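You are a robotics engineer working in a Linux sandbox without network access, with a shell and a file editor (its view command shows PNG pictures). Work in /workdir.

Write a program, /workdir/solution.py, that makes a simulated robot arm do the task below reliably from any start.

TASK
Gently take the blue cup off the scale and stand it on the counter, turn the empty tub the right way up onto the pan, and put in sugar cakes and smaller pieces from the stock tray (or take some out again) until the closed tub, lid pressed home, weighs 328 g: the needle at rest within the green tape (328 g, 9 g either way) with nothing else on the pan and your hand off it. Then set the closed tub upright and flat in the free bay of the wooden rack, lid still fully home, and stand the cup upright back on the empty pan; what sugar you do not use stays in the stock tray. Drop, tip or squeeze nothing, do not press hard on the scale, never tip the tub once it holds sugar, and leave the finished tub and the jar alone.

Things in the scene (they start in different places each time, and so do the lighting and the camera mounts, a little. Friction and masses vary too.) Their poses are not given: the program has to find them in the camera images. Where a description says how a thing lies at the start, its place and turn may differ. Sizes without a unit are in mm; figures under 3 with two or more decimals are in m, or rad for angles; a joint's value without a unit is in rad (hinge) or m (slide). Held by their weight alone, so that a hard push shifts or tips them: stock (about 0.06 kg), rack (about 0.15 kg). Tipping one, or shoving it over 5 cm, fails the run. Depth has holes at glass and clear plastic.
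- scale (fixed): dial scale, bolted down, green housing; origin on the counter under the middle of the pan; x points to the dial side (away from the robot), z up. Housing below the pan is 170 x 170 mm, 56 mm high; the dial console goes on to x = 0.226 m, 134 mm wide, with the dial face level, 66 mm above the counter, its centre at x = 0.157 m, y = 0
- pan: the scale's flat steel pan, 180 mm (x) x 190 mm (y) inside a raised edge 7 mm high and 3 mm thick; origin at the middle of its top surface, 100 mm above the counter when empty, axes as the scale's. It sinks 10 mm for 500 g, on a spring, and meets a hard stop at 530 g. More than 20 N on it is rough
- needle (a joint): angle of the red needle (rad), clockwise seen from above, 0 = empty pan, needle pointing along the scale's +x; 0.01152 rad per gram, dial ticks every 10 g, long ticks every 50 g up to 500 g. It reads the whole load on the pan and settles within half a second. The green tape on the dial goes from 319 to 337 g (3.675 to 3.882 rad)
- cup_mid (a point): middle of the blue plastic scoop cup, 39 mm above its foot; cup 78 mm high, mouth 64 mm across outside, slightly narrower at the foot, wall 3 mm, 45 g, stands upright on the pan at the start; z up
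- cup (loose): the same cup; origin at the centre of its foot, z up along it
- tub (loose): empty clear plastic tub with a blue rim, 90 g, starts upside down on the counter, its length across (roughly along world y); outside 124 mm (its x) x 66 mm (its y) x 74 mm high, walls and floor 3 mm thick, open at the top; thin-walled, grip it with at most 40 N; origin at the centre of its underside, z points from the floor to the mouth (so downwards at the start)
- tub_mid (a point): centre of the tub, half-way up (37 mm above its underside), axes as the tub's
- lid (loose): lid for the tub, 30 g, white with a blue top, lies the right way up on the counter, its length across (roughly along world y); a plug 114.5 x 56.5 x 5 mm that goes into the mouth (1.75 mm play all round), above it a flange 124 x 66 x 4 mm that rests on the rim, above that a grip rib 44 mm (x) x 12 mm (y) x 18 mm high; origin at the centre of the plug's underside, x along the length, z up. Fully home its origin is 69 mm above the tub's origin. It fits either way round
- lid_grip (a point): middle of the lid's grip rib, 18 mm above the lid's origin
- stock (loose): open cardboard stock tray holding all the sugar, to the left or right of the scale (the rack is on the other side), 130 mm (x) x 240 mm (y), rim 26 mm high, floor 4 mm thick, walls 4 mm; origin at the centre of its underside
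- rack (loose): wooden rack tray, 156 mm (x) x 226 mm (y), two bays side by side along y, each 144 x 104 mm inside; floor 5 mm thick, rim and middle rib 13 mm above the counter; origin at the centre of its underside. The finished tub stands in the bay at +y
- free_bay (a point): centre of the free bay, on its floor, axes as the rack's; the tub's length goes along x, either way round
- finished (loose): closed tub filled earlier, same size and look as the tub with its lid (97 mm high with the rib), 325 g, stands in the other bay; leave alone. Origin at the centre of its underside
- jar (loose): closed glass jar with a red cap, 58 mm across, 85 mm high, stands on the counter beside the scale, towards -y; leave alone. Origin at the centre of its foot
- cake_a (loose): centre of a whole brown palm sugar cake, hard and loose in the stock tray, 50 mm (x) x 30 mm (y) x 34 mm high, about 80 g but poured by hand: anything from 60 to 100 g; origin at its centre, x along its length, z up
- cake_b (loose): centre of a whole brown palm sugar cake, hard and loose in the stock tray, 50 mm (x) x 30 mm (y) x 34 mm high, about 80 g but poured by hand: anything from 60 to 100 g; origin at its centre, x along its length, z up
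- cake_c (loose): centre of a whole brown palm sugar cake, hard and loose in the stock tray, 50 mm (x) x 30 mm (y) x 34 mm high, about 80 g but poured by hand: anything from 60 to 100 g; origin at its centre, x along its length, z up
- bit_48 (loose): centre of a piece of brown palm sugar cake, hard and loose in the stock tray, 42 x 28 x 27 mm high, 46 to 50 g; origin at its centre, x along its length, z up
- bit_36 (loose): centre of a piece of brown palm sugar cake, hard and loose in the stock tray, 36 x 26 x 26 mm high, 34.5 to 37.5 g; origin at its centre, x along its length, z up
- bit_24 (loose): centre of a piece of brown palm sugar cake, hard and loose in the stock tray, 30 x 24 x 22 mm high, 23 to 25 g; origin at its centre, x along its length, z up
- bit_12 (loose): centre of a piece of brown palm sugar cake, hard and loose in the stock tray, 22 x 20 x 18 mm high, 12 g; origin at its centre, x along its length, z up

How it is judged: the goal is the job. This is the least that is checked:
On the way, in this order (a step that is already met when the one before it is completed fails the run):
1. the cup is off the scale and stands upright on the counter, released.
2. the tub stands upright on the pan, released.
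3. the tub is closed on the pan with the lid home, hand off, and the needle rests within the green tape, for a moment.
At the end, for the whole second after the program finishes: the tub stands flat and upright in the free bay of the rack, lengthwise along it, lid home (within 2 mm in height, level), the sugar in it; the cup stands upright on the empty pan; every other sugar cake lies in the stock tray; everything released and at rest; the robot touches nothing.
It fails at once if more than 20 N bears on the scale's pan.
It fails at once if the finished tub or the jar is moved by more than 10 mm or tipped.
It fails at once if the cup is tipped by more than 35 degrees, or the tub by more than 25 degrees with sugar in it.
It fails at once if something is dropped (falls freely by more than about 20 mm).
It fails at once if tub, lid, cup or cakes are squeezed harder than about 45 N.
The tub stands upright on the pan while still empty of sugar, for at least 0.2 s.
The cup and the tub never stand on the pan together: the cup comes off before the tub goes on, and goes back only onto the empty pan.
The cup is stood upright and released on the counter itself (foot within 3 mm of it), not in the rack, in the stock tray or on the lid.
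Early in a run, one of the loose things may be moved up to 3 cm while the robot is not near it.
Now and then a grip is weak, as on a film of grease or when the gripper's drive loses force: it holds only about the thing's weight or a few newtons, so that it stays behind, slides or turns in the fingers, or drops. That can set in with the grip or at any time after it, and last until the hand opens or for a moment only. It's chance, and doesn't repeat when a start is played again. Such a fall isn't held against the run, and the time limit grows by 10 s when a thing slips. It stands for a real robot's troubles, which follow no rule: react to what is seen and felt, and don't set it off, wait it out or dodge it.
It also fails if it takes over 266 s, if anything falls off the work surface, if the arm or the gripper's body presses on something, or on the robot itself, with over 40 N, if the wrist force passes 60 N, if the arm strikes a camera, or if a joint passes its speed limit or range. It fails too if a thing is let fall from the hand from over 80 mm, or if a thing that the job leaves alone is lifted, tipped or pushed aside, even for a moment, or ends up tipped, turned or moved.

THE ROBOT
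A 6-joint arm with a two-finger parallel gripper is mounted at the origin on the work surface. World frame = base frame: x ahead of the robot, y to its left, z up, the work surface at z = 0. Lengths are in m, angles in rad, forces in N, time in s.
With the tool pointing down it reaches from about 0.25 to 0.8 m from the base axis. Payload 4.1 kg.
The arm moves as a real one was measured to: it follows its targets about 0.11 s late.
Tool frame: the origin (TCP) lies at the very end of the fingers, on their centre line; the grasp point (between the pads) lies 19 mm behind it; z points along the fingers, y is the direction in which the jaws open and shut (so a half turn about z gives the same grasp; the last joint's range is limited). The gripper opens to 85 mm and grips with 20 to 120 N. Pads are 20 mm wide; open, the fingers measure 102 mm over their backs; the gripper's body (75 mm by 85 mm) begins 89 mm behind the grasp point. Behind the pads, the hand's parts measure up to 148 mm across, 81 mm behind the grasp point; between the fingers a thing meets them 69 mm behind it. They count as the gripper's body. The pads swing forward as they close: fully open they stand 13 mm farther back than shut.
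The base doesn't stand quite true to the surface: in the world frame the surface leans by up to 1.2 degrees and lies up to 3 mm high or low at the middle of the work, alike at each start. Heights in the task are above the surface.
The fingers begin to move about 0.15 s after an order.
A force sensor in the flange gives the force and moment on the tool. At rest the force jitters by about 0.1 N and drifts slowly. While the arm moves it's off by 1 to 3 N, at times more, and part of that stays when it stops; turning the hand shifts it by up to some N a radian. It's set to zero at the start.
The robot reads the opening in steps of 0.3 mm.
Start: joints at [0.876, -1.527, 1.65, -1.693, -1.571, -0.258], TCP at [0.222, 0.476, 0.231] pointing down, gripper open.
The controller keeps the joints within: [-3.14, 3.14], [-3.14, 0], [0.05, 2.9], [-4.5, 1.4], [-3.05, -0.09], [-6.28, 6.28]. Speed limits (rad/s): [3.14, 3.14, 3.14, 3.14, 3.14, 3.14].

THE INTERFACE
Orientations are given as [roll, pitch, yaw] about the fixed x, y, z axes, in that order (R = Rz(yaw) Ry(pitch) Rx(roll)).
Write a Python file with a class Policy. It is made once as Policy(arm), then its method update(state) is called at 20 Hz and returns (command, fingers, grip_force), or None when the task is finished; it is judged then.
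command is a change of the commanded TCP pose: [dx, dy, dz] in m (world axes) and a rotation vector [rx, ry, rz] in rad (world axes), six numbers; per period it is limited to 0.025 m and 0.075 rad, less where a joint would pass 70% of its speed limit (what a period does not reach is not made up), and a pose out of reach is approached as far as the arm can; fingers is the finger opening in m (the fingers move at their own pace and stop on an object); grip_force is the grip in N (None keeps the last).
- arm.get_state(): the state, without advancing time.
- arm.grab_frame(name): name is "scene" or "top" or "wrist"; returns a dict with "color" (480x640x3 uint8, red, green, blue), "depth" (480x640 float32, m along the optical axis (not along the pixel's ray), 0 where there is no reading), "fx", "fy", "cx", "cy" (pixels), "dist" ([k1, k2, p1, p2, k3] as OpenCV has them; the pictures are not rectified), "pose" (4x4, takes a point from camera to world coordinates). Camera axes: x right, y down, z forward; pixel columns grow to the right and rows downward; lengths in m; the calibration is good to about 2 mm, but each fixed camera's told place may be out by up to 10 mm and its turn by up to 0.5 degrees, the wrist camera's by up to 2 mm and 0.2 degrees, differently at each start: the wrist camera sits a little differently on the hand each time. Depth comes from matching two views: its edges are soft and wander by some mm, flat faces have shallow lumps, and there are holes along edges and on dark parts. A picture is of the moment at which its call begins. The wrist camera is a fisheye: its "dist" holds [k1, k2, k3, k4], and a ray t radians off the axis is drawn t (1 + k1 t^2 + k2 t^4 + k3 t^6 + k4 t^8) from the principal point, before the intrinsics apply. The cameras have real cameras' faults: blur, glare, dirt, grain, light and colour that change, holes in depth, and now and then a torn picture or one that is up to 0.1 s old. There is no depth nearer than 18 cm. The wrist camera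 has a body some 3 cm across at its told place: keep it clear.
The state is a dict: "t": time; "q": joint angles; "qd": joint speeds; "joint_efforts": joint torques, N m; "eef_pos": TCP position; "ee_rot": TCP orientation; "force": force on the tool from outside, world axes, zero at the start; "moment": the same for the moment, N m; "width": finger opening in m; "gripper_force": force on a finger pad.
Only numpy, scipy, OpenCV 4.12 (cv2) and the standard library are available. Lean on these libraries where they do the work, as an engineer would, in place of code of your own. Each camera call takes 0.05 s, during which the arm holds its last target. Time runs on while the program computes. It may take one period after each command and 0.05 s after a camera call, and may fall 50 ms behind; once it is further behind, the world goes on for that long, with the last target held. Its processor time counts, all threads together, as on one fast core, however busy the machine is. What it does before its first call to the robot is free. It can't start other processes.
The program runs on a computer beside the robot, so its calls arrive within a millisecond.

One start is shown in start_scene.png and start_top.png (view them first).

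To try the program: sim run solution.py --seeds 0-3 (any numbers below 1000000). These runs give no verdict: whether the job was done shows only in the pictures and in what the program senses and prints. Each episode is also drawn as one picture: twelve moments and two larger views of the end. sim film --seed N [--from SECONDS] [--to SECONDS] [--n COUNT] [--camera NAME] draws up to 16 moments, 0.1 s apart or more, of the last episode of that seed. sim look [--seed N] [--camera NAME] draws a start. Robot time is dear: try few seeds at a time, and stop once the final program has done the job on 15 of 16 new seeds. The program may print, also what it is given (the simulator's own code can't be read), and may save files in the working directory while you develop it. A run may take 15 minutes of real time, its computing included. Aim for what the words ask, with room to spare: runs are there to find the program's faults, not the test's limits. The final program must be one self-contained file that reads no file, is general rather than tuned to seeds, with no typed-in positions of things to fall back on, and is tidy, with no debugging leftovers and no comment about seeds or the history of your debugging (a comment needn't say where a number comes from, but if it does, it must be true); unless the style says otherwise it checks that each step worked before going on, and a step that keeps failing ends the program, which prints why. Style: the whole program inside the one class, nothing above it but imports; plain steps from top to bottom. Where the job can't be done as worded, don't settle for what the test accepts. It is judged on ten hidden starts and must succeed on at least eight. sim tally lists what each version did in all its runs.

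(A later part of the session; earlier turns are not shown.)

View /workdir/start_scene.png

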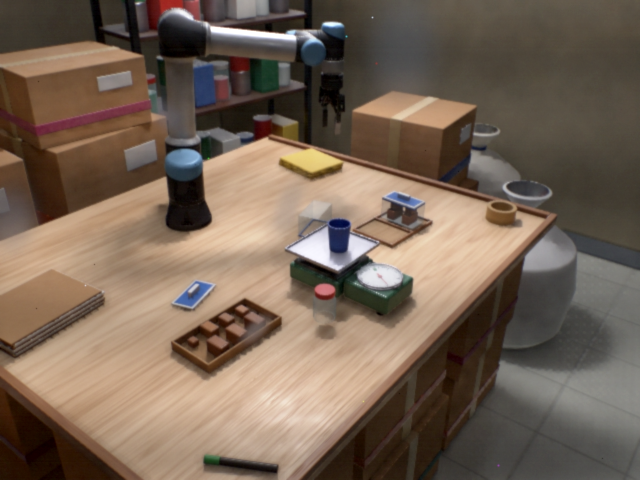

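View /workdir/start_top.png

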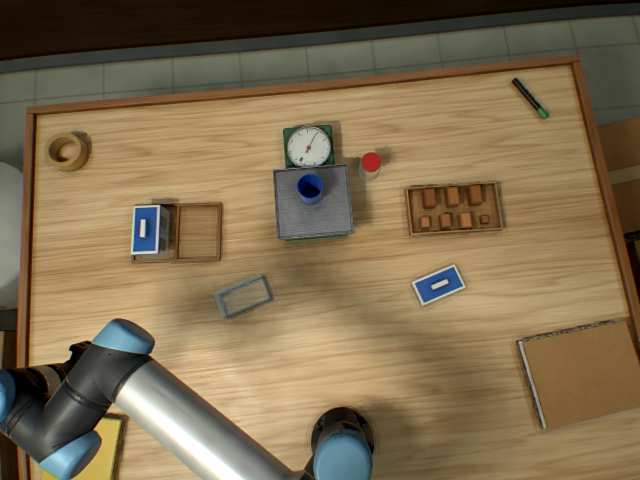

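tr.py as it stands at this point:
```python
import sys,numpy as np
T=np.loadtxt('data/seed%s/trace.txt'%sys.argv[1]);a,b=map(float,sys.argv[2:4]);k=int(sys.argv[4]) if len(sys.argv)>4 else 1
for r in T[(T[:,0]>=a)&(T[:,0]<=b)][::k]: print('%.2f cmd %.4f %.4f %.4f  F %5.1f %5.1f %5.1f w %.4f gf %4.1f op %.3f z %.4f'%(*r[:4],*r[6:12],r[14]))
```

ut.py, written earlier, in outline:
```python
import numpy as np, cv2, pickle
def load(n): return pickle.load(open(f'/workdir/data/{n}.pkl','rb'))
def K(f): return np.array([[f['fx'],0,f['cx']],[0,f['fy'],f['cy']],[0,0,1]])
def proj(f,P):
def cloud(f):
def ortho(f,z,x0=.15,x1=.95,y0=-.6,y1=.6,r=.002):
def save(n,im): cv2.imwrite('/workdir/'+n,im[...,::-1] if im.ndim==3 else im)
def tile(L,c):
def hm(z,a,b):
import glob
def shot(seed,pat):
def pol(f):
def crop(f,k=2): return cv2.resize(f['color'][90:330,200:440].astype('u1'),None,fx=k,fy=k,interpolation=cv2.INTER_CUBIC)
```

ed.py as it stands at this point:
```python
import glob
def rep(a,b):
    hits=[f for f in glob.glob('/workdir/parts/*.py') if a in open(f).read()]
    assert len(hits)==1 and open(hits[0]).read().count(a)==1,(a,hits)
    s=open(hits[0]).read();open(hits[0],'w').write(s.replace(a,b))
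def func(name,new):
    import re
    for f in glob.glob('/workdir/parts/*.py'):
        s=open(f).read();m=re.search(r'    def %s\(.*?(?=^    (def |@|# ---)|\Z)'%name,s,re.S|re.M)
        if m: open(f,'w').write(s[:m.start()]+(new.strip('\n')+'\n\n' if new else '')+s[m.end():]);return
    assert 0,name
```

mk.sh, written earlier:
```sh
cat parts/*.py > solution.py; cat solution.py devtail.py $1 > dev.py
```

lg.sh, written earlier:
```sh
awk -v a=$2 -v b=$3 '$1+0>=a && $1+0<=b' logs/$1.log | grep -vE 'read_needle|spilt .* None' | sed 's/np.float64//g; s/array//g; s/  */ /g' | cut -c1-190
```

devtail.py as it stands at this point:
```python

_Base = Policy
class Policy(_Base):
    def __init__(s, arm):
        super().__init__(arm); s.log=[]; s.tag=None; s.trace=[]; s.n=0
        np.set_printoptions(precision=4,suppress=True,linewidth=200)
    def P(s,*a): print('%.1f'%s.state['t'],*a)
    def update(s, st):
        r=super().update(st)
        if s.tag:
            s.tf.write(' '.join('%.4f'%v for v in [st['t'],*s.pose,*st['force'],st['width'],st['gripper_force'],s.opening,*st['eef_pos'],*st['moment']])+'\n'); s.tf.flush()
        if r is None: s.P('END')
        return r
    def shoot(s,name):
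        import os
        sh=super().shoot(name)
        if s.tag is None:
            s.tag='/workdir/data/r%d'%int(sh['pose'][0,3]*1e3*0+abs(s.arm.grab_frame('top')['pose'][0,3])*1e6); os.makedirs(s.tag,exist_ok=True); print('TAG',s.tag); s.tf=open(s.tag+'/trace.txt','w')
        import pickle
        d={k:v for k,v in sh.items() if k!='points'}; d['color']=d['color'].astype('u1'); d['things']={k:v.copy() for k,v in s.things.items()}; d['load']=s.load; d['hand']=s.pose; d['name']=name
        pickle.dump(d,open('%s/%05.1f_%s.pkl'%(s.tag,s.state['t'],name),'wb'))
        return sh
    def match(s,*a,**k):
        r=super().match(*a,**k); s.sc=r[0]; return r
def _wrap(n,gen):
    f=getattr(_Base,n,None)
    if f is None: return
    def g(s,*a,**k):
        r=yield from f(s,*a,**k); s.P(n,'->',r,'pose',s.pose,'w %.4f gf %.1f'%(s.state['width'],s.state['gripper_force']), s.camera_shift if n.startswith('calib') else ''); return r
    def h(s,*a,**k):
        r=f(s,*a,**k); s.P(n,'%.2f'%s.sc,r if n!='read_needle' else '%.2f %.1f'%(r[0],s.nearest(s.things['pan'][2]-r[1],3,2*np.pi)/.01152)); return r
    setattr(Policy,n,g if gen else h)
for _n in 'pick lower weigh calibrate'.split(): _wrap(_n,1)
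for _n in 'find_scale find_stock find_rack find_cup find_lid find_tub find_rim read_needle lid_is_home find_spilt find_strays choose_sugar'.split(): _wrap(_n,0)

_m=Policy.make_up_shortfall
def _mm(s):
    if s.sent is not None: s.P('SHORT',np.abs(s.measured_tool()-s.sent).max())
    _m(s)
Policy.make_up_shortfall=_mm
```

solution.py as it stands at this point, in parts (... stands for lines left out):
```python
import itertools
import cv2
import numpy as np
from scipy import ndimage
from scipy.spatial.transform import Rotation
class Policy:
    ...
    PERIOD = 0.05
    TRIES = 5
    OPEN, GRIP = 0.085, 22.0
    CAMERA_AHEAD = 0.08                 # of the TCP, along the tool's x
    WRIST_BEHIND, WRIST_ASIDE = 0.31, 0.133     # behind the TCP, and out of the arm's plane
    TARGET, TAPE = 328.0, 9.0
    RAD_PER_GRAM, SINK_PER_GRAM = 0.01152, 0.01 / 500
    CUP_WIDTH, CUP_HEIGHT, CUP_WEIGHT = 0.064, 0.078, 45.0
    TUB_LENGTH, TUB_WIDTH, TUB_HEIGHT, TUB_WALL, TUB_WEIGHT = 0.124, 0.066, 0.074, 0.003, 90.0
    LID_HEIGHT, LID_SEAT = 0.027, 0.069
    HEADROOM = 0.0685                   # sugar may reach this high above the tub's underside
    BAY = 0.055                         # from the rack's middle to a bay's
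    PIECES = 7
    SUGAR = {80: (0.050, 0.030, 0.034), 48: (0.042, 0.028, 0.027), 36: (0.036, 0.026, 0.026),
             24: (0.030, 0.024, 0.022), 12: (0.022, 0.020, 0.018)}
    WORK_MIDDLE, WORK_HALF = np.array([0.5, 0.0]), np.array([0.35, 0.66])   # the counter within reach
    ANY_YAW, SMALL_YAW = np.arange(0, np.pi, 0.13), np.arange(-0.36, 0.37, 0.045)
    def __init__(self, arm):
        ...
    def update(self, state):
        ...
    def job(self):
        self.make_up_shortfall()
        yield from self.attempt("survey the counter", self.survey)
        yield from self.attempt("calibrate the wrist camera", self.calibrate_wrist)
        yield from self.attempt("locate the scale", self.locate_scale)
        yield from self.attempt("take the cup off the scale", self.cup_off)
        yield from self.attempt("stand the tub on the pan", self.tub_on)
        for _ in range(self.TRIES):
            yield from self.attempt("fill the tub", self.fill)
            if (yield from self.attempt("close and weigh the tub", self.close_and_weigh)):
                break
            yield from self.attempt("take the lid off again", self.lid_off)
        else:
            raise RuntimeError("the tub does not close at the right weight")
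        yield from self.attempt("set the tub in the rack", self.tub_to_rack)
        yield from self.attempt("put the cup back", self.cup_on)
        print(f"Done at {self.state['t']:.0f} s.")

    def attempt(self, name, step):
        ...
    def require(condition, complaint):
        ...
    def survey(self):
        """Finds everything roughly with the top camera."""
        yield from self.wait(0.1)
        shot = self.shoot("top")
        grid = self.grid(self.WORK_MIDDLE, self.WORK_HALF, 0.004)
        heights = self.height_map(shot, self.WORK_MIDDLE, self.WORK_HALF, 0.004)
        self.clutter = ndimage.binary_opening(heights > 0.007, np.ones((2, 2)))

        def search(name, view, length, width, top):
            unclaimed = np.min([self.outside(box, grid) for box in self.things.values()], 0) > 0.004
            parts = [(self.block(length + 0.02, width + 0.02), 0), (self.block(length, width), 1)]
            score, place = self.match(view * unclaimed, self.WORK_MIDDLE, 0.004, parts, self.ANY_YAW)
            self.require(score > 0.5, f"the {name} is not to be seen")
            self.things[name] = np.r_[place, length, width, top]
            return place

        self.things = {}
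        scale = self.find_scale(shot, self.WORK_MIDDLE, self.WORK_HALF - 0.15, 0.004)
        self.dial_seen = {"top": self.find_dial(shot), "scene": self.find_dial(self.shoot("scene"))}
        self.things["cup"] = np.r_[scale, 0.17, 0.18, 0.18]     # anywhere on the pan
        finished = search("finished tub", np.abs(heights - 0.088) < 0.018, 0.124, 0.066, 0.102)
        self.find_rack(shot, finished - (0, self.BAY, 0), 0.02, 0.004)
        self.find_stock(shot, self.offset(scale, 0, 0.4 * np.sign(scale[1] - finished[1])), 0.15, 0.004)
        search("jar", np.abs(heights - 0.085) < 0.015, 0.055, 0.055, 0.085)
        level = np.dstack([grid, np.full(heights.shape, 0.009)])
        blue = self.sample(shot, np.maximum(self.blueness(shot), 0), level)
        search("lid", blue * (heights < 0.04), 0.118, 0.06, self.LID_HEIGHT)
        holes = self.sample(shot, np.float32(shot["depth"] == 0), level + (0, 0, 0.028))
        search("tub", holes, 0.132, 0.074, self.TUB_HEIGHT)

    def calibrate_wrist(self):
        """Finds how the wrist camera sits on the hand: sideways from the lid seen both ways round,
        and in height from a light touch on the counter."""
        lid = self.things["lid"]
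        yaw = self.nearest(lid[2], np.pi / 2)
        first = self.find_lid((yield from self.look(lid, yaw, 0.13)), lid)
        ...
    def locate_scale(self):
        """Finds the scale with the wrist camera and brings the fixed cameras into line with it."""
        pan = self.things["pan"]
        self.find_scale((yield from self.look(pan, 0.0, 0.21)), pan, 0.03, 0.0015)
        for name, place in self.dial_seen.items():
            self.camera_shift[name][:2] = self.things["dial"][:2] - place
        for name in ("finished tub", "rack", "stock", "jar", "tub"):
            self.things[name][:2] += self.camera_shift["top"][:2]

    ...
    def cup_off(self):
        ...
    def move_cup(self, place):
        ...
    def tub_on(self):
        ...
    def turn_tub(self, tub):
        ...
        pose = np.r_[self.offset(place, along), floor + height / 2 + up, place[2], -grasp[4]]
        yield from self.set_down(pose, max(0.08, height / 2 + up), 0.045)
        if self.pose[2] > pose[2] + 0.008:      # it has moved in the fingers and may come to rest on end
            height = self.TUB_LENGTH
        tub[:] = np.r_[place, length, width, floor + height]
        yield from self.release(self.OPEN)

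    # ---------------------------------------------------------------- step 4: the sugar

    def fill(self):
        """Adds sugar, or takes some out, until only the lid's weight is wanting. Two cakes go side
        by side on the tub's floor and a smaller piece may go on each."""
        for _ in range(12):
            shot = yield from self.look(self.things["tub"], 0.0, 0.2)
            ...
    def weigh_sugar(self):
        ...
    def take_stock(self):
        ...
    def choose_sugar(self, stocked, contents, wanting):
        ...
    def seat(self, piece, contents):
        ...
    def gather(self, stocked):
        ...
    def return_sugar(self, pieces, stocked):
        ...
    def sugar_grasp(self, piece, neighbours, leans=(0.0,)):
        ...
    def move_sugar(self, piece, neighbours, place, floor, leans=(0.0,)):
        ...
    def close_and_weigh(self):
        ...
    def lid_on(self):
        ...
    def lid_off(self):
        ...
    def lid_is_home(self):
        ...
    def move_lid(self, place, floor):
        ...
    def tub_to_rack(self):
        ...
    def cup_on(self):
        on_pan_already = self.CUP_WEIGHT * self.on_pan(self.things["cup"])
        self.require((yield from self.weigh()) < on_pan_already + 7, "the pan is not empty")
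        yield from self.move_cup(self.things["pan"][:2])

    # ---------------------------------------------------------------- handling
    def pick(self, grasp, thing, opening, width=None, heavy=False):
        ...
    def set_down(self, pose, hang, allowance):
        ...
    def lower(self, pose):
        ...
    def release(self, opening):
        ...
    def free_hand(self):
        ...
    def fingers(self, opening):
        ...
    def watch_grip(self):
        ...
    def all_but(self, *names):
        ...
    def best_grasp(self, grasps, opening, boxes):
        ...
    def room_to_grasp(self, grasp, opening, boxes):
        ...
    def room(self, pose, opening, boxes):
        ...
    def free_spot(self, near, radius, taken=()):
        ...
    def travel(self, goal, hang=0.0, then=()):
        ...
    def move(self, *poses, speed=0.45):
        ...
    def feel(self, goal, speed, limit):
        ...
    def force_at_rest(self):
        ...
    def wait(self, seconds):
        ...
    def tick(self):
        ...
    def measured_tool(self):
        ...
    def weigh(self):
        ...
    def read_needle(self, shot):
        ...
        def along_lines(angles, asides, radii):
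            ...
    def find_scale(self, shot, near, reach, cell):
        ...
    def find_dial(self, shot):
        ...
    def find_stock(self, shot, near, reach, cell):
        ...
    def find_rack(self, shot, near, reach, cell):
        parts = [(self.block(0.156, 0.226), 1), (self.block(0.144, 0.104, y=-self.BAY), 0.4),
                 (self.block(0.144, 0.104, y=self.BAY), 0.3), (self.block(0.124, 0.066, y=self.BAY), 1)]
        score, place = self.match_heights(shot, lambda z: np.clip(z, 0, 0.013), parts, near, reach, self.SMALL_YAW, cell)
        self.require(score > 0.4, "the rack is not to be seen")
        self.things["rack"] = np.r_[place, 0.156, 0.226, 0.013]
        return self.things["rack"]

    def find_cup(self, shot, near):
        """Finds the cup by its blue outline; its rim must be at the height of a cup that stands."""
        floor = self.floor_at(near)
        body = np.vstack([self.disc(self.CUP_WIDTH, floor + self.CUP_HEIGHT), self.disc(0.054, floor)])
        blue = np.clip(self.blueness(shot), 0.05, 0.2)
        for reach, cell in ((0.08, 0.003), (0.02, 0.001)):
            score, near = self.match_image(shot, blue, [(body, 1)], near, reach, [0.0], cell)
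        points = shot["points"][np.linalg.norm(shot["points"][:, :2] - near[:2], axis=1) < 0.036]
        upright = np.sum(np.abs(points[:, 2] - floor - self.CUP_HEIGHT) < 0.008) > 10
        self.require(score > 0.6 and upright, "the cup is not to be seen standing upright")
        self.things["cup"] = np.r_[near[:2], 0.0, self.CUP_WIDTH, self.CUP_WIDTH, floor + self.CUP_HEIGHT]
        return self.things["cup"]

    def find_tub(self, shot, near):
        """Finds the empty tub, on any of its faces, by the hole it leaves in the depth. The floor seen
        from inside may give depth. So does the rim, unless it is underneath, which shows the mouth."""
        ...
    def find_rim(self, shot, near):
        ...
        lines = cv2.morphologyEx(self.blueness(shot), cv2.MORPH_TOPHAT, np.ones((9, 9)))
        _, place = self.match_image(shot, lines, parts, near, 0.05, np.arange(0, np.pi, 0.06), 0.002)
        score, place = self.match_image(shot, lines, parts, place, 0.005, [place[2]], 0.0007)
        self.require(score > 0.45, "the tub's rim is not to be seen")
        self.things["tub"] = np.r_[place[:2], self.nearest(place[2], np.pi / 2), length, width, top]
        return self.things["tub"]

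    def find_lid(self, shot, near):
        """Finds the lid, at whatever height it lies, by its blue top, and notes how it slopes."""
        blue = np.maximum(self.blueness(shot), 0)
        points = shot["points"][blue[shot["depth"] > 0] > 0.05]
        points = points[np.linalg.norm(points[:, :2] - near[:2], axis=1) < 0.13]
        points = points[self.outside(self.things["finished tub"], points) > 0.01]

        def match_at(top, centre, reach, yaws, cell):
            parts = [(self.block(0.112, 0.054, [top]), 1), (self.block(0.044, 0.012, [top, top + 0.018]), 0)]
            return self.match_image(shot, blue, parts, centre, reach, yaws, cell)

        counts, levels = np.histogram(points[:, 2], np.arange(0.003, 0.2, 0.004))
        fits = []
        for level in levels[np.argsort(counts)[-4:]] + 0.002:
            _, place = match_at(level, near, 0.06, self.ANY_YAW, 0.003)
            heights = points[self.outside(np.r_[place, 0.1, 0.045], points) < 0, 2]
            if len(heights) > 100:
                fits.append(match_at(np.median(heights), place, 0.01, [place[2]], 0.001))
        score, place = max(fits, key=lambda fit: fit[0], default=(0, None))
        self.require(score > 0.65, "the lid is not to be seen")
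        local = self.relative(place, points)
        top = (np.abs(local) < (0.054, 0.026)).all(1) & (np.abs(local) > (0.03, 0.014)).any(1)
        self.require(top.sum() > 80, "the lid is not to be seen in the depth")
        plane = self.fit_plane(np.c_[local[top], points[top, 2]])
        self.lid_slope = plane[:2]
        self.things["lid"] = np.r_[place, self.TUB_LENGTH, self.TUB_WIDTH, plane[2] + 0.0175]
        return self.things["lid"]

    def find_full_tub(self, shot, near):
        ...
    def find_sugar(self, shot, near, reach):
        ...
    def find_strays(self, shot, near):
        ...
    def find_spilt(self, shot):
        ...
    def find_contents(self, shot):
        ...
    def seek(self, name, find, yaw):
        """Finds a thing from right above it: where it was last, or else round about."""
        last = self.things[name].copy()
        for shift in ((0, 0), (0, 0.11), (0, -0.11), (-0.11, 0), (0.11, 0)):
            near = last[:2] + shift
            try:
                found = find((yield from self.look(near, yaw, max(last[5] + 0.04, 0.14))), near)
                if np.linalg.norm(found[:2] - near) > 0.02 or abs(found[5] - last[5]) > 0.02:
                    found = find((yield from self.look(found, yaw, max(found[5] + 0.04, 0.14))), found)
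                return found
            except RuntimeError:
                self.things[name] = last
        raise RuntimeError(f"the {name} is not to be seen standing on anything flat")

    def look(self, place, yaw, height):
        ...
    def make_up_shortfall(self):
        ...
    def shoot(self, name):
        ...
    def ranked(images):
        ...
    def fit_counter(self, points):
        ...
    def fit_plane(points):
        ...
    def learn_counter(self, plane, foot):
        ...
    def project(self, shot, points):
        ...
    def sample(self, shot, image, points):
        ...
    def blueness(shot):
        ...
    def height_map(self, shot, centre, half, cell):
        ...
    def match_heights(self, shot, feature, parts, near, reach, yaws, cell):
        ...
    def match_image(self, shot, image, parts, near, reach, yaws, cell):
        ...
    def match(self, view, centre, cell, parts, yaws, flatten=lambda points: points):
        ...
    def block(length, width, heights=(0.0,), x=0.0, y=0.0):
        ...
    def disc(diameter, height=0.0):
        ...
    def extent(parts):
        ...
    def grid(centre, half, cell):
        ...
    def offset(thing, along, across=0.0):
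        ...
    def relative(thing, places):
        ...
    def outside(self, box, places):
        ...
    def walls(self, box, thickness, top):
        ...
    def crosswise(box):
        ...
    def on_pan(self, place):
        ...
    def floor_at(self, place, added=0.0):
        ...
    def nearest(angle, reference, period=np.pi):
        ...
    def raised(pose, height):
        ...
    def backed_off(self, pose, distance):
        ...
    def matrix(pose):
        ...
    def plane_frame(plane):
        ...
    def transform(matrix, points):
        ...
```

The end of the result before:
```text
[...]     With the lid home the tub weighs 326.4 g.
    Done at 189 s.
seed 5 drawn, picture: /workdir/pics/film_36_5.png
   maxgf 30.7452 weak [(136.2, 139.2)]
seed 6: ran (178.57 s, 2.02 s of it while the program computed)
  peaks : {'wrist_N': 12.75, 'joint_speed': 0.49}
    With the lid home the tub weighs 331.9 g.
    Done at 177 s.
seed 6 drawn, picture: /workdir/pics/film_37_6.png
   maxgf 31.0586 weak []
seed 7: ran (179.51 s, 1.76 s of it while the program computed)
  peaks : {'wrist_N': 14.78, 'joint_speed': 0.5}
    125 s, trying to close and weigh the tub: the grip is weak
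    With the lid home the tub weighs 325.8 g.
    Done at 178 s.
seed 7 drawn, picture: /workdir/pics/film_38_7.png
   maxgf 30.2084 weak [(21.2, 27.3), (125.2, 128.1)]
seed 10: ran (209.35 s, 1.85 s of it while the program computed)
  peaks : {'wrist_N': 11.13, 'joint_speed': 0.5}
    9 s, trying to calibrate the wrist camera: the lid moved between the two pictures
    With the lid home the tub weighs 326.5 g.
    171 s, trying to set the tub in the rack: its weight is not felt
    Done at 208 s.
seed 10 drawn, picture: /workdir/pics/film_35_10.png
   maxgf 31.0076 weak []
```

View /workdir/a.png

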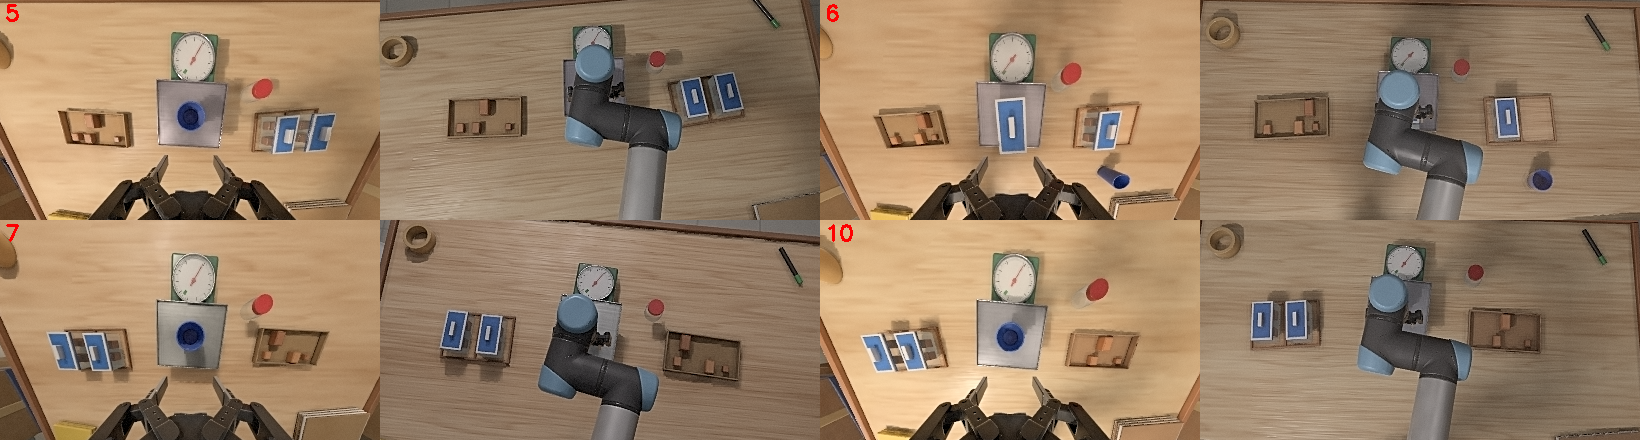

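```bash
cd /workdir; sh lg.sh 6 19 40; sh lg.sh 6 150 180; echo; sh lg.sh 10 1 28; python3 tr.py 10 169.3 172.5 2; python3 -c "
from ut import *
ts=[l.split()[0] for l in open('logs/6.log') if 'find_cup' in l]
F=[shot(6,'%05.1f*wrist'%float(t)) for t in ts[1:4]]+[shot(2,'042.7*wrist')]
save('a.png',tile([crop(f) for f in F]+[dcrop(f,0,.2) for f in F],4))"; ls data/seed6 | tail -18
```

View /workdir/a.png

```text
 20.1 find_cup 0.96 [ 0.5531 -0.0106 0. 0.064 0.064 0.1771]
 24.4 pick -> None pose [ 0.5531 -0.0106 0.1511 0. 0. ] w 0.0625 gf 26.1 
 30.8 lower -> None pose [ 0.3281 -0.388 0.0427 0. 0. ] w 0.0625 gf 26.1 
 32.9 find_cup 0.62 [ 0.3296 -0.3892 0. 0.064 0.064 0.078 ]
 32.9 weigh -> -0.06634522647583352 pose [ 0.2482 -0.3877 0.1412 0. 0. ] w 0.0851 gf 0.0 
 36.1 find_tub 0.91 [ 0.3588 -0.2289 1.4812 0.124 0.066 0.074 ]
 153.2 lower -> None pose [ 0.526 -0.3982 0.0356 0.0879 0. ] w 0.0650 gf 30.8 
 155.2 find_lid 0.89 [ 0.5257 -0.3982 0.0859 0.124 0.066 0.1009]
 155.2 lid_is_home 0.89 True
 155.2 weigh -> -0.4933257298083477 pose [ 0.4461 -0.3983 0.1421 0. 0. ] w 0.0779 gf 0.0 
 163.4 find_cup 0.66 [ 0.4987 -0.4 0. 0.064 0.064 0.078 ]
 164.5 find_cup 0.61 [ 0.5527 -0.3965 0. 0.064 0.064 0.083 ]
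 168.9 pick -> None pose [ 0.5527 -0.3965 0.057 0. 0. ] w 0.0658 gf 24.9 
 175.1 lower -> None pose [0.5596 0.025 0.1421 0. 0. ] w 0.0658 gf 25.3 
 177.0 find_cup 0.67 [0.5656 0.025 0. 0.064 0.064 0.178 ]
 177.0 END

 3.5 find_lid 0.96 [0.4055 0.1202 1.4339 0.124 0.066 0.027 ]
 8.9 find_lid 0.96 [0.3943 0.1297 1.4301 0.124 0.066 0.027 ]
 9 s, trying to calibrate the wrist camera: the lid moved between the two pictures
 14.8 find_lid 0.97 [0.3926 0.1298 1.4321 0.124 0.066 0.0271]
 19.2 find_lid 0.97 [0.3941 0.1298 1.4297 0.124 0.066 0.027 ]
 27.7 find_scale 0.84 [ 0.5744 0.0516 -0.0886]
1 run
169.30 cmd 0.5737 0.0527 0.1271  F  -0.2  -1.0   0.4 w 0.0799 gf  0.0 op 0.080 z 0.1274
169.40 cmd 0.5737 0.0527 0.1247  F  -0.4  -1.0   0.4 w 0.0799 gf  0.0 op 0.080 z 0.1250
169.50 cmd 0.5737 0.0527 0.1235  F  -0.0  -0.9   0.4 w 0.0799 gf  0.0 op 0.080 z 0.1226
169.60 cmd 0.5737 0.0527 0.1235  F   0.1  -1.8  -0.5 w 0.0799 gf  0.0 op 0.080 z 0.1206
169.70 cmd 0.5737 0.0527 0.1235  F  -0.1  -1.6  -0.2 w 0.0799 gf  0.0 op 0.080 z 0.1201
169.80 cmd 0.5737 0.0527 0.1235  F  -0.1  -1.5  -0.4 w 0.0799 gf  0.0 op 0.080 z 0.1201
169.90 cmd 0.5737 0.0527 0.1235  F  -0.0  -1.6  -0.3 w 0.0799 gf  0.0 op 0.051 z 0.1201
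170.00 cmd 0.5737 0.0527 0.1235  F  -0.3  -1.5  -0.4 w 0.0799 gf  0.0 op 0.051 z 0.1201
170.10 cmd 0.5737 0.0527 0.1235  F   0.1  -1.5  -0.5 w 0.0666 gf  0.1 op 0.051 z 0.1201
170.20 cmd 0.5737 0.0527 0.1235  F  -0.5  -1.2  -0.1 w 0.0650 gf 31.0 op 0.051 z 0.1201
170.30 cmd 0.5737 0.0527 0.1275  F  -0.3  -1.4  -0.6 w 0.0650 gf 31.0 op 0.051 z 0.1201
170.40 cmd 0.5737 0.0527 0.1324  F  -0.0  -1.9  -1.9 w 0.0655 gf 15.0 op 0.051 z 0.1218
170.50 cmd 0.5737 0.0527 0.1325  F  -1.3  -1.1  -0.9 w 0.0655 gf 13.5 op 0.051 z 0.1264
170.60 cmd 0.5737 0.0527 0.1325  F  -1.2  -1.3  -0.7 w 0.0655 gf 13.0 op 0.051 z 0.1286
170.70 cmd 0.5737 0.0527 0.1325  F  -1.1  -1.1  -0.7 w 0.0655 gf 12.9 op 0.051 z 0.1289
170.80 cmd 0.5737 0.0527 0.1325  F  -0.8  -1.4  -0.9 w 0.0655 gf 12.9 op 0.051 z 0.1290
170.90 cmd 0.5737 0.0527 0.1325  F  -0.7  -1.2  -1.1 w 0.0655 gf 12.9 op 0.051 z 0.1290
171.00 cmd 0.5737 0.0527 0.1318  F  -0.8  -1.4  -1.0 w 0.0655 gf 12.9 op 0.051 z 0.1290
171.10 cmd 0.5737 0.0527 0.1306  F  -1.3  -1.3  -0.3 w 0.0655 gf 12.9 op 0.051 z 0.1287
171.20 cmd 0.5737 0.0527 0.1293  F  -0.8  -1.1   0.3 w 0.0655 gf 13.0 op 0.051 z 0.1278
171.30 cmd 0.5737 0.0527 0.1280  F  -1.6  -1.5   0.6 w 0.0655 gf 13.1 op 0.051 z 0.1266
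171.40 cmd 0.5737 0.0527 0.1301  F  -1.1  -0.9   1.0 w 0.0655 gf 13.2 op 0.051 z 0.1253
171.50 cmd 0.5737 0.0527 0.1291  F  -0.5  -0.7   0.2 w 0.0655 gf 13.2 op 0.051 z 0.1252
171.60 cmd 0.5737 0.0527 0.1291  F  -1.3  -1.1   0.6 w 0.0655 gf 13.2 op 0.051 z 0.1261
171.70 cmd 0.5737 0.0527 0.1291  F  -0.7  -0.7   0.2 w 0.0655 gf 13.2 op 0.051 z 0.1258
171.80 cmd 0.5737 0.0527 0.1291  F  -1.1  -0.5   0.3 w 0.0655 gf 13.2 op 0.051 z 0.1257
171.90 cmd 0.5737 0.0527 0.1285  F  -0.9  -0.5   0.3 w 0.0655 gf 13.2 op 0.051 z 0.1257
172.00 cmd 0.5737 0.0527 0.1279  F  -0.9  -0.4   0.2 w 0.0655 gf 13.3 op 0.051 z 0.1254
172.10 cmd 0.5737 0.0527 0.1273  F  -0.6  -0.8   0.7 w 0.0655 gf 13.3 op 0.051 z 0.1249
172.20 cmd 0.5737 0.0527 0.1267  F  -0.5  -0.9   0.9 w 0.0655 gf 13.4 op 0.051 z 0.1243
172.30 cmd 0.5737 0.0527 0.1261  F  -0.4  -0.8   1.0 w 0.0655 gf 13.5 op 0.051 z 0.1237
172.40 cmd 0.5737 0.0527 0.1256  F  -0.4  -0.8   0.7 w 0.0655 gf 13.6 op 0.051 z 0.1231
172.50 cmd 0.5737 0.0527 0.1250  F  -0.8  -0.8   1.2 w 0.0655 gf 13.7 op 0.051 z 0.1225
121.9_wrist.pkl
134.0_scene.pkl
134.0_top.pkl
134.0_wrist.pkl
137.9_wrist.pkl
140.8_wrist.pkl
141.9_wrist.pkl
155.2_scene.pkl
155.2_top.pkl
155.2_wrist.pkl
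157.6_wrist.pkl
158.9_wrist.pkl
160.4_wrist.pkl
161.8_wrist.pkl
163.4_wrist.pkl
164.5_wrist.pkl
177.0_wrist.pkl
trace.txt
```

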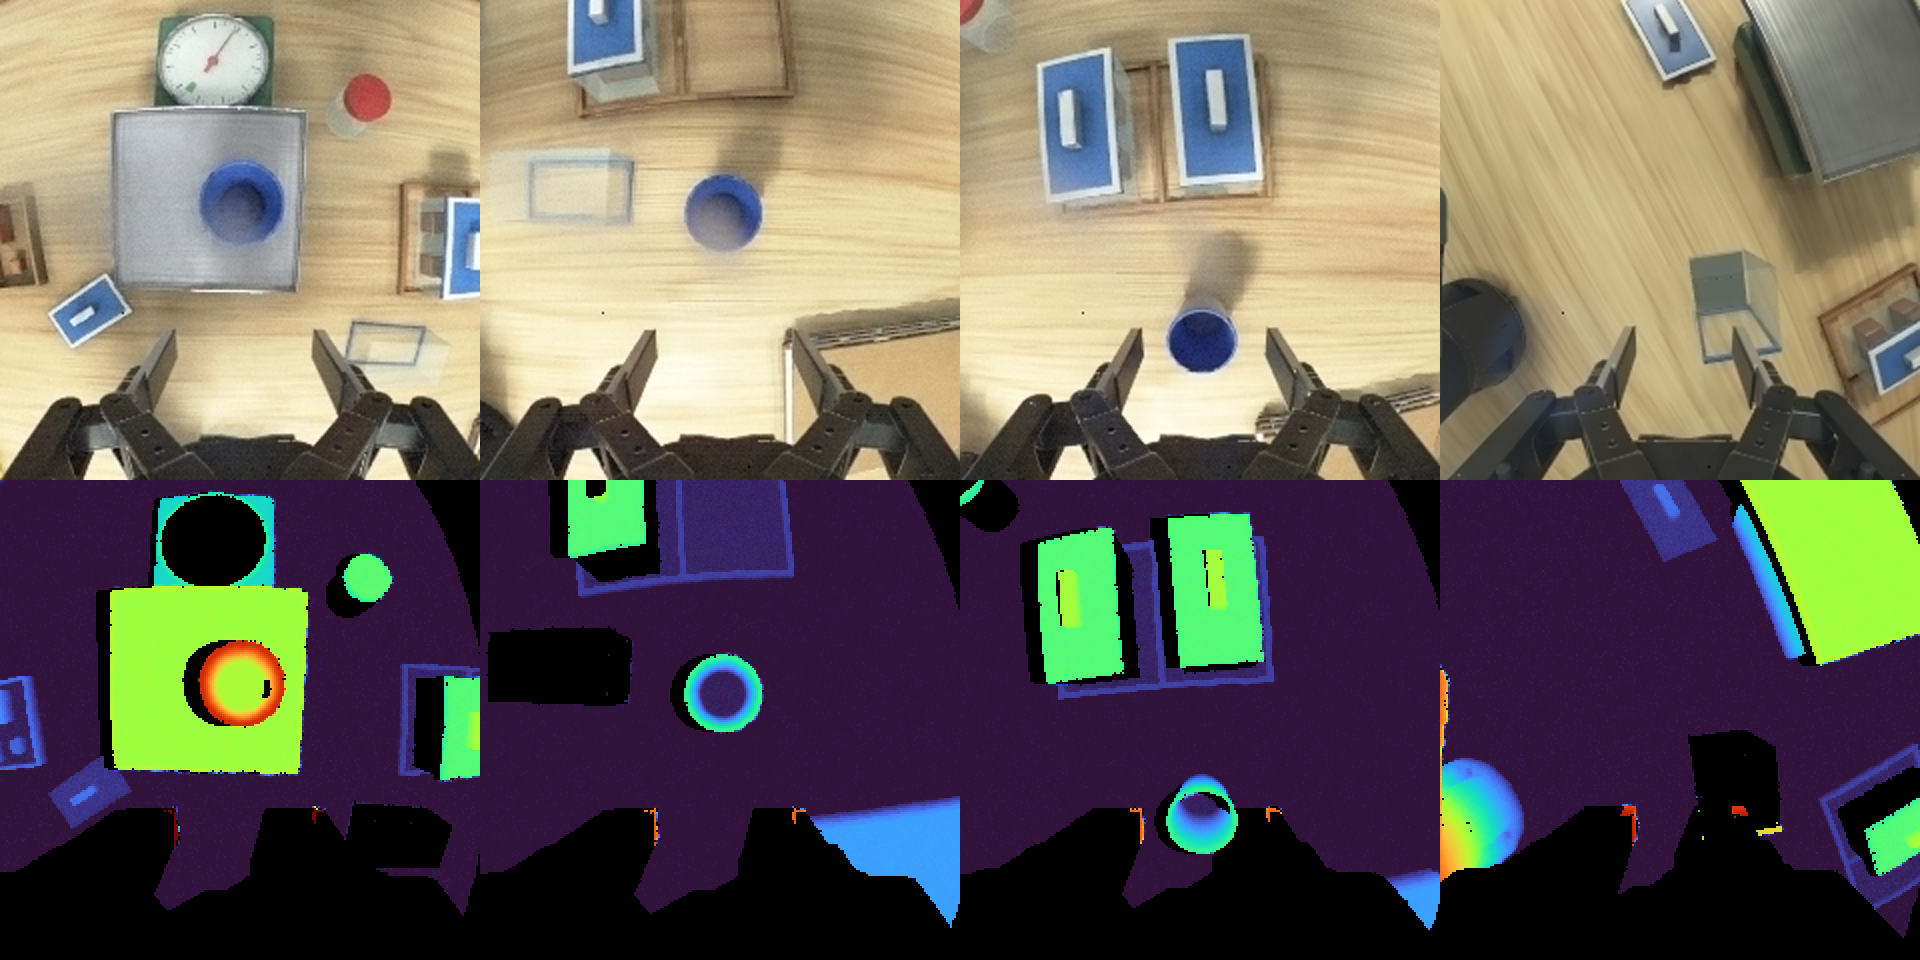

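```bash
cd /workdir; cat > ev.py <<'E'
from ut import *
rng=np.random.default_rng(0)
def smudge(f,a=.8):
    g=dict(f);Y,X=np.mgrid[:480,:640];c=np.array([320,197])+rng.normal(0,14,2)
    m=(a*np.exp(-((X-c[0])**2+(Y-c[1])**2)/2/rng.uniform(15,35)**2))[...,None]
    g['color']=(f['color']*(1-m)+m*np.minimum(f['color'][100:300,200:440].mean((0,1))*1.1,255)+m*rng.normal(0,2,(480,640,3))).astype('f4');return g
def shots(name,seeds,n=3):
  for s in seeds:
    L=[l.split()[0] for l in open(f'logs/{s}.log') if f' {name} ' in l]
    for t in [L[i] for i in sorted(set(np.linspace(0,len(L)-1,n).astype(int)))]:
        yield s,t,shot(s,'%05.1f*wrist'%float(t))
S=(0,1,2,3,4,5,6,7,9,10,11)
if __name__=='__main__':
  for s,t,f in shots('find_cup',S,3):
    p=pol(f);near=f['pose'][:2,3];fl=p.floor_at(near)
    try:c=p.find_cup(f,near)
    except RuntimeError: c=near
    sc,pl=p.match_heights(f,lambda z:abs(z-fl-.07)<.012,[(p.disc(.065),1),(p.disc(.053),0)],near,.08,[0.],.0015)
    print('cup',s,t,'%.2f'%sc,((pl[:2]-c[:2])*1e3).round(1))
  for name in('find_lid','find_rim'):
   for s,t,f in shots(name,S,2):
    p=pol(f);near=f['pose'][:2,3];c=getattr(p,name)(f,near).copy()
    if name=='find_lid': sc,pl=p.match_heights(f,lambda z:abs(z-c[5]+.0175)<.0045,[(p.block(.124,.066),1),(p.block(.044,.012),0)],c,.01,[c[2]],.001)
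    else: sc,pl=p.match_heights(f,lambda z:abs(z-c[5]+.002)<.006,[(p.block(.125,.067),1),(p.block(.117,.059),0)],c,.01,[c[2]],.001)
    E=[]
    for k in range(3):
        try:E.append(round(1e3*float(np.linalg.norm((getattr(p,name)(smudge(f),near)-c)[:2])),1))
        except RuntimeError:E.append('x')
    print(name,s,t,'depth %.2f'%sc,((pl-c[:3])*1e3).round(1),'smudged',E)
E
python3 ev.py
```

```text
cup 0 16.6 0.96 [1.1 1.3]
cup 0 29.9 0.95 [-0.1 -0.5]
cup 0 231.8 0.95 [-0.3  0.1]
cup 1 17.8 0.94 [-1.4 -0.2]
cup 1 28.7 0.96 [-0.1  0. ]
cup 1 158.4 0.96 [-0.8  0.4]
cup 2 17.4 0.93 [-1.3 -1.2]
cup 2 30.0 0.96 [0.3 0.7]
cup 2 219.3 0.95 [0.4 0.5]
cup 3 17.9 0.92 [2.9 4.6]
cup 3 27.6 0.93 [0.8 0.9]
cup 3 146.2 0.95 [0.7 0.7]
cup 4 17.9 0.96 [1.5 1. ]
cup 4 30.5 0.96 [-0.2 -0.2]
cup 4 201.6 0.95 [ 0.1 -0.6]
cup 5 17.0 0.93 [-0.8 -1.4]
cup 5 30.2 0.95 [-2.   1.3]
cup 5 188.9 0.94 [0.  0.3]
cup 6 18.9 0.92 [6.1 1.7]
cup 6 32.9 0.96 [-2.2  0.9]
cup 6 177.0 0.35 [-28.3  -1.6]
cup 7 17.3 0.95 [1.  0.2]
cup 7 29.4 0.96 [1.2 0. ]
cup 7 178.0 0.94 [1.8 0.5]
cup 9 18.0 0.93 [3.9 0.4]
cup 9 30.7 0.96 [-0.5  0.5]
cup 9 214.0 0.96 [-0.4  0.4]
cup 10 28.6 0.97 [-1.2  2. ]
cup 10 41.7 0.95 [-0.5 -0.2]
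cup 10 207.8 0.93 [-0.6 -0.2]
cup 11 17.1 0.90 [4.2 1.6]
cup 11 28.1 0.94 [-0.2 -0.7]
cup 11 181.2 0.95 [-0.5 -0.8]
find_lid 0 3.0 depth 0.99 [ 0.2  0.3 -3.4] smudged [0.8, 1.6, 0.7]
find_lid 0 218.2 depth 0.99 [-0.   0.2  6.8] smudged [0.8, 'x', 'x']
find_lid 1 4.5 depth 0.99 [-0.3 -0.1  2. ] smudged ['x', 1.3, 1.9]
find_lid 1 144.1 depth 0.98 [-1.   0.4 -1.2] smudged ['x', 1.7, 'x']
find_lid 2 2.8 depth 0.99 [-0.   0.1 -5.3] smudged ['x', 0.8, 'x']
find_lid 2 204.7 depth 0.98 [0.1 0.4 7.8] smudged ['x', 'x', 'x']
find_lid 3 4.1 depth 0.97 [-0.4 -0.3  6.7] smudged [1.5, 'x', 'x']
find_lid 3 134.0 depth 0.98 [0.2 0.4 2.3] smudged [1.8, 'x', 'x']
find_lid 4 4.4 depth 0.99 [ 0.1 -0.4 -0.7] smudged [1.0, 'x', 1.5]
find_lid 4 188.6 depth 0.98 [-0.3  0.2  6.2] smudged ['x', 1.1, 'x']
find_lid 5 3.2 depth 0.99 [ 0.2 -0.   1.6] smudged ['x', 'x', 'x']
find_lid 5 174.6 depth 0.98 [ 0.3  0.4 -3.3] smudged ['x', 'x', 'x']
find_lid 6 3.7 depth 0.99 [ 0.2 -1.1 -4.9] smudged [2.2, 1.6, 2.1]
find_lid 6 155.2 depth 0.99 [-0.4  0.3  0.3] smudged [1.7, 'x', 'x']
find_lid 7 3.5 depth 0.87 [ 0.2 -0.5  5.6] smudged [0.3, 1.0, 1.3]
find_lid 7 164.3 depth 0.98 [0.4 0.4 9.6] smudged [0.8, 0.9, 0.2]
find_lid 9 4.2 depth 0.99 [ 0.3  0.4 -6.6] smudged [1.7, 'x', 'x']
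find_lid 9 198.5 depth 0.98 [0.1 0.3 8.4] smudged ['x', 'x', 'x']
find_lid 10 3.5 depth 0.99 [ 0.   0.  -4.6] smudged ['x', 2.5, 'x']
find_lid 10 193.9 depth 0.99 [-0.3  0.5 -0.2] smudged ['x', 1.0, 1.6]
find_lid 11 4.6 depth 0.99 [ 0.1 -0.4  2.3] smudged ['x', 'x', 'x']
find_lid 11 165.9 depth 0.98 [-0.3  0.1  2.1] smudged ['x', 'x', 'x']
find_rim 0 119.4 depth 0.30 [-2.9 -1.7 12.2] smudged [0.2, 0.0, 0.0]
find_rim 0 181.8 depth 0.34 [-2.4  2.9 -6.3] smudged [0.1, 0.1, 0.1]
find_rim 1 57.1 depth 0.33 [-2.9 -2.3  2.1] smudged [0.5, 0.4, 0.1]
find_rim 1 111.6 depth 0.37 [  1.7  -2.2 -17.8] smudged [0.1, 0.4, 0.1]
find_rim 2 60.4 depth 0.41 [-2.8 -1.9 -0.5] smudged [0.3, 0.3, 0.2]
find_rim 2 168.8 depth 0.31 [-2.8 -2.   9.4] smudged [0.1, 0.2, 0.7]
find_rim 3 54.8 depth 0.26 [ 3.5 -2.9 24.7] smudged [0.3, 0.3, 0.4]
find_rim 3 97.3 depth 0.35 [-2.4 -2.6 11.6] smudged [0.3, 0.3, 0.2]
find_rim 4 63.4 depth 0.33 [-2.1 -2.4 10.2] smudged [0.2, 0.7, 0.3]
find_rim 4 111.2 depth 0.39 [-2.7 -2.5  3.1] smudged [0.3, 0.1, 0.1]
find_rim 5 78.7 depth 0.33 [  1.5  -2.4 -11.1] smudged [0.2, 0.1, 0.2]
find_rim 5 128.1 depth 0.33 [ 2.4 -2.2  2.1] smudged [0.1, 0.0, 0.3]
find_rim 6 67.7 depth 0.34 [-2.7  1.5 -6.2] smudged [0.1, 0.2, 0.0]
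find_rim 6 118.4 depth 0.36 [ -2.5   1.9 -10.2] smudged [0.0, 0.2, 0.2]
find_rim 7 65.6 depth 0.33 [ 0.3 -2.6 45.4] smudged [0.2, 0.3, 0.2]
find_rim 7 117.5 depth 0.34 [  2.6  -2.4 -12.2] smudged [0.3, 0.6, 0.7]
find_rim 9 87.3 depth 0.27 [-2.8 -2.7 -2.4] smudged [0.3, 0.3, 0.2]
find_rim 9 161.4 depth 0.39 [-2.6 -2.6  1.1] smudged [0.3, 0.2, 0.2]
find_rim 10 77.9 depth 0.41 [-3.  -2.1 11.4] smudged [0.4, 0.4, 0.5]
find_rim 10 142.3 depth 0.41 [-2.8 -2.1  6.8] smudged [0.6, 0.4, 0.2]
find_rim 11 68.4 depth 0.29 [ 2.1 -2.9 16.7] smudged [0.1, 0.4, 0.4]
find_rim 11 132.6 depth 0.33 [ 1.9 -2.6  7.9] smudged [0.1, 0.2, 0.2]
```

```bash
cd /workdir; python3 - <<'E'
from ed import *
func('find_cup','''
    def find_cup(self, shot, near):
        """Finds the upright cup by the ring of its mouth."""
        top = self.floor_at(near) + self.CUP_HEIGHT
        parts = [(self.disc(0.065), 1), (self.disc(0.053), 0)]
        score, place = self.match_heights(shot, lambda z: np.abs(z - top + 0.008) < 0.014, parts,
                                          near, 0.08, [0.0], 0.0015)
        self.require(score > 0.6, "the cup is not to be seen standing upright")
        self.things["cup"] = np.r_[place[:2], 0.0, self.CUP_WIDTH, self.CUP_WIDTH, top]
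        return self.things["cup"]
''')
func('find_lid','''
    def find_lid(self, shot, near):
        """Finds the lid, at whatever height it lies: first its rib, then the plane and outline of its top."""
        points = shot["points"][self.outside(self.things["finished tub"], shot["points"]) > 0.01]
        rib = self.block(0.044, 0.012)
        _, place = self.match_heights({"points": points}, lambda z: np.abs(ndimage.white_tophat(z, 11) - 0.017) < 0.006,
                                      [(self.block(0.09, 0.04), 0), (rib, 1)], near, 0.07, self.ANY_YAW, 0.0015)
        local = np.c_[self.relative(place, points), points[:, 2]]
        flange = (np.abs(local[:, :2]) < (0.054, 0.026)).all(1) & (np.abs(local[:, :2]) > (0.03, 0.014)).any(1)
        self.require(flange.sum() > 80, "the lid is not to be seen")
        plane = self.fit_plane(local[flange])
        points[:, 2] -= local[:, :2] @ plane[:2]
        score, place = self.match_heights({"points": points}, lambda z: np.abs(z - plane[2]) < 0.0045,
                                          [(self.block(self.TUB_LENGTH, self.TUB_WIDTH), 1), (rib, 0)],
                                          place, 0.006, place[2] + np.linspace(-0.1, 0.1, 5), 0.001)
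        self.require(score > 0.7, "the lid is not to be seen")
        self.lid_slope = plane[:2]
        self.things["lid"] = np.r_[place, self.TUB_LENGTH, self.TUB_WIDTH, plane[2] + 0.0175]
        return self.things["lid"]
''')
func('calibrate_wrist','''
    def touch_counter(self):
        """Corrects the wrist camera's height on the hand by a light touch on the bare counter."""
        self.opening = 0.0
        self.turning_spot = self.free_spot(self.offset(self.things["pan"], -0.25), 0.12)
        touch = np.r_[self.turning_spot, 0.0, 0.0, 0.0]
        yield from self.look(self.offset(touch, self.CAMERA_AHEAD), 0.0, 0.13)
        yield from self.travel(self.raised(touch, 0.005))
        felt = yield from self.feel(self.raised(touch, -0.005), 0.003, 2.5)
        error = self.pose[2]
        self.require(felt and abs(error) < 0.003, "the counter is not felt where it is seen")
        self.camera_shift["wrist"][2] -= error
        for sighting in self.counter_sightings:
            sighting[3] += sighting[2] * error
        yield from self.move(self.raised(touch, 0.02))
        self.opening = self.OPEN
''')
rep('"calibrate the wrist camera", self.calibrate_wrist','"touch the counter", self.touch_counter')
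rep('"jar", "tub"):','"jar", "tub", "lid"):')
rep('''self.tub_on)
''','''self.tub_on)
        yield from self.attempt("align the wrist camera", self.align_camera)
''')
rep('''    # ---------------------------------------------------------------- step 4''','''    def align_camera(self):
        """Corrects the wrist camera's place across the hand, from the tub's rim seen at two yaws."""
        places, axes = [], []
        for yaw in (np.pi / 2, 0.0):
            tub = self.things["tub"]
            places.append(self.find_rim((yield from self.look(tub, yaw, 0.2)), tub)[:2])
            axes.append(self.sent[:2, :2])
        shift = np.linalg.solve(axes[0] - axes[1], places[1] - places[0])
        self.require(np.linalg.norm(shift) < 0.0035, "the two pictures of the tub do not agree")
        self.camera_shift["wrist"][:2] += shift

    # ---------------------------------------------------------------- step 4''')
rep('for yaw in (np.pi / 2, 0.0):','for yaw in (0.0, np.pi / 2):')
rep('''        yield from self.move_cup(self.things["pan"][:2])
''','''        yield from self.move_cup(self.things["pan"][:2])
        self.require(abs((yield from self.weigh()) - self.CUP_WEIGHT) < 10, "the scale does not show the cup alone")
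''')
rep('''                return found
''','''                if all(self.outside(self.things[other], found) > 0.02 for other in ("finished tub", "jar", "dial")):
                    return found
''')
rep('''            except RuntimeError:
                self.things[name] = last
''','''            except RuntimeError:
                pass
            self.things[name] = last
''')
rep('''        blue = self.sample(shot, np.maximum(self.blueness(shot), 0), level)
        search("lid", blue * (heights < 0.04), 0.118, 0.06, self.LID_HEIGHT)
''','''        blue = self.sample(shot, self.blueness(shot), level)
        blue = np.clip(blue - np.median(blue), 0, 0.3) + 0.1
        search("lid", blue * (np.abs(heights - 0.017) < 0.013), 0.12, 0.062, self.LID_HEIGHT)
''')
E
sed -i "s/weigh calibrate'/weigh align_camera'/; s/n.startswith('calib')/n.startswith('align')/" devtail.py; sh mk.sh; cat > ev2.py <<'E'
from ev import *
for s,t,f in shots('find_lid',S,2):
    p=pol(f);near=f['pose'][:2,3]+rng.normal(0,.02,2);print(s,t,p.find_lid(f,near),p.lid_slope,p.lid_is_home())
from solution import Policy
class A:
    def __init__(s,d): s.d=d
    def grab_frame(s,n): return s.d.get(n,s.d['top'])
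for n in ['s%d'%i for i in range(8)]+['e9','e11']:
  o=[]
  for a in (0,.85):
    d=load(n);p=Policy(A(d));p.wait=lambda t:iter(());m=p.match;sc=[]
    if a:
        c=proj(d['top'],np.r_[lid[:2],0]);Y,X=np.mgrid[:480,:640];k=(a*np.exp(-((X-c[0])**2+(Y-c[1])**2)/2/35**2))[...,None];im=d['top']['color'];d['top']['color']=(im*(1-k)+k*im[150:400].mean((0,1))).astype('u1')
    p.match=lambda *a:(lambda r:(sc.append(round(r[0],2)),r)[1])(m(*a));list(p.survey());lid=p.things['lid'];o+=[sc if not a else sc[-2],lid[:2]]
  print(n,*o)
E
python3 ev2.py
```

```text
0 3.0 [0.3469 0.2667 1.8587 0.124  0.066  0.0269] [-0.0019 -0.0022] False
0 218.2 [ 0.5395 -0.4147  3.0631  0.124   0.066   0.1011] [0.0001 0.0002] True
1 4.5 [ 0.3395 -0.2836  1.089   0.124   0.066   0.0271] [ 0.0006 -0.0002] False
1 144.1 [ 0.4975  0.4259 -0.0014  0.124   0.066   0.1008] [ 0.0006 -0.0015] True
2 2.8 [0.403  0.2014 1.5353 0.124  0.066  0.027 ] [0.0011 0.0012] False
2 204.7 [ 0.4977 -0.3562  3.1727  0.124   0.066   0.101 ] [-0.0005 -0.0008] True
3 4.1 [ 0.4167 -0.1188  1.8723  0.124   0.066   0.027 ] [-0.0016 -0.0015] False
3 134.0 [ 0.5154 -0.4292  0.0979  0.124   0.066   0.101 ] [-0.0005  0.0012] True
4 4.4 [ 0.3817 -0.2202  1.3649  0.124   0.066   0.027 ] [-0.0013  0.0041] False
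4 188.6 [ 0.5088  0.3466 -0.0218  0.124   0.066   0.1012] [-0.0002  0.0002] True
5 3.2 [0.3861 0.2444 1.6941 0.124  0.066  0.0271] [ 0.     -0.0009] False
5 174.6 [ 0.543  -0.4195  0.0784  0.124   0.066   0.1012] [ 0.0006 -0.0002] True
6 3.7 [0.4122 0.2151 2.0873 0.124  0.066  0.027 ] [ 0.0001 -0.0004] False
6 155.2 [ 0.5252 -0.3978  0.0877  0.124   0.066   0.1009] [-0.0001 -0.0009] True
7 3.5 [0.3534 0.2913 2.1474 0.124  0.066  0.0271] [-0.      0.0002] False
7 164.3 [0.4795 0.3514 0.0217 0.124  0.066  0.1011] [ 0.0006 -0.0007] True
9 4.2 [ 0.4062 -0.1749  1.2697  0.124   0.066   0.027 ] [-0.0002 -0.0015] False
9 198.5 [ 0.5418 -0.4556  0.0709  0.124   0.066   0.1011] [-0.0007  0.0018] True
10 3.5 [0.4055 0.1202 1.4295 0.124  0.066  0.027 ] [0.0015 0.0008] False
10 193.9 [0.5285 0.3752 0.1017 0.124  0.066  0.1011] [-0.0004 -0.001 ] True
11 4.6 [ 0.3201 -0.2864  1.235   0.124   0.066   0.0271] [-0.0007  0.0019] False
11 165.9 [0.499  0.3969 0.0701 0.124  0.066  0.1012] [-0.0013 -0.0033] True
s0 [0.96, 0.98, 0.98, 0.99, 0.89, 0.82, 0.91, 0.99, 0.99] [0.3414 0.2757] 0.98 [0.3419 0.2758]
s1 [0.97, 0.98, 0.94, 0.99, 0.81, 0.77, 0.9, 0.99, 1.0] [ 0.3229 -0.2723] 0.98 [ 0.3233 -0.2724]
s2 [0.96, 0.97, 0.97, 0.98, 0.85, 0.78, 0.91, 1.0, 0.99] [0.3823 0.1851] 0.98 [0.383  0.1851]
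s3 [0.96, 0.97, 0.97, 0.99, 0.89, 0.77, 0.9, 1.0, 1.0] [ 0.4043 -0.11  ] 0.98 [ 0.4047 -0.1112]
s4 [0.97, 0.98, 0.98, 1.0, 0.85, 0.79, 0.92, 1.0, 0.99] [ 0.3623 -0.2127] 0.98 [ 0.3624 -0.2134]
s5 [0.95, 0.97, 0.98, 0.99, 0.85, 0.79, 0.9, 0.99, 1.0] [0.3706 0.2503] 0.98 [0.3711 0.2499]
s6 [0.96, 0.99, 0.96, 0.99, 0.89, 0.78, 0.92, 0.99, 0.99] [0.3916 0.2293] 0.97 [0.3925 0.2287]
s7 [0.97, 0.98, 0.98, 0.99, 0.81, 0.79, 0.88, 1.0, 1.0] [0.3066 0.2916] 0.97 [0.3075 0.2911]
e9 [0.95, 0.97, 0.97, 0.99, 0.89, 0.78, 0.92, 0.99, 0.99] [ 0.3982 -0.1619] 0.98 [ 0.3987 -0.1618]
e11 [0.97, 0.98, 0.98, 0.99, 0.84, 0.77, 0.92, 0.97, 0.99] [ 0.3014 -0.2771] 0.99 [ 0.3016 -0.278 ]
```

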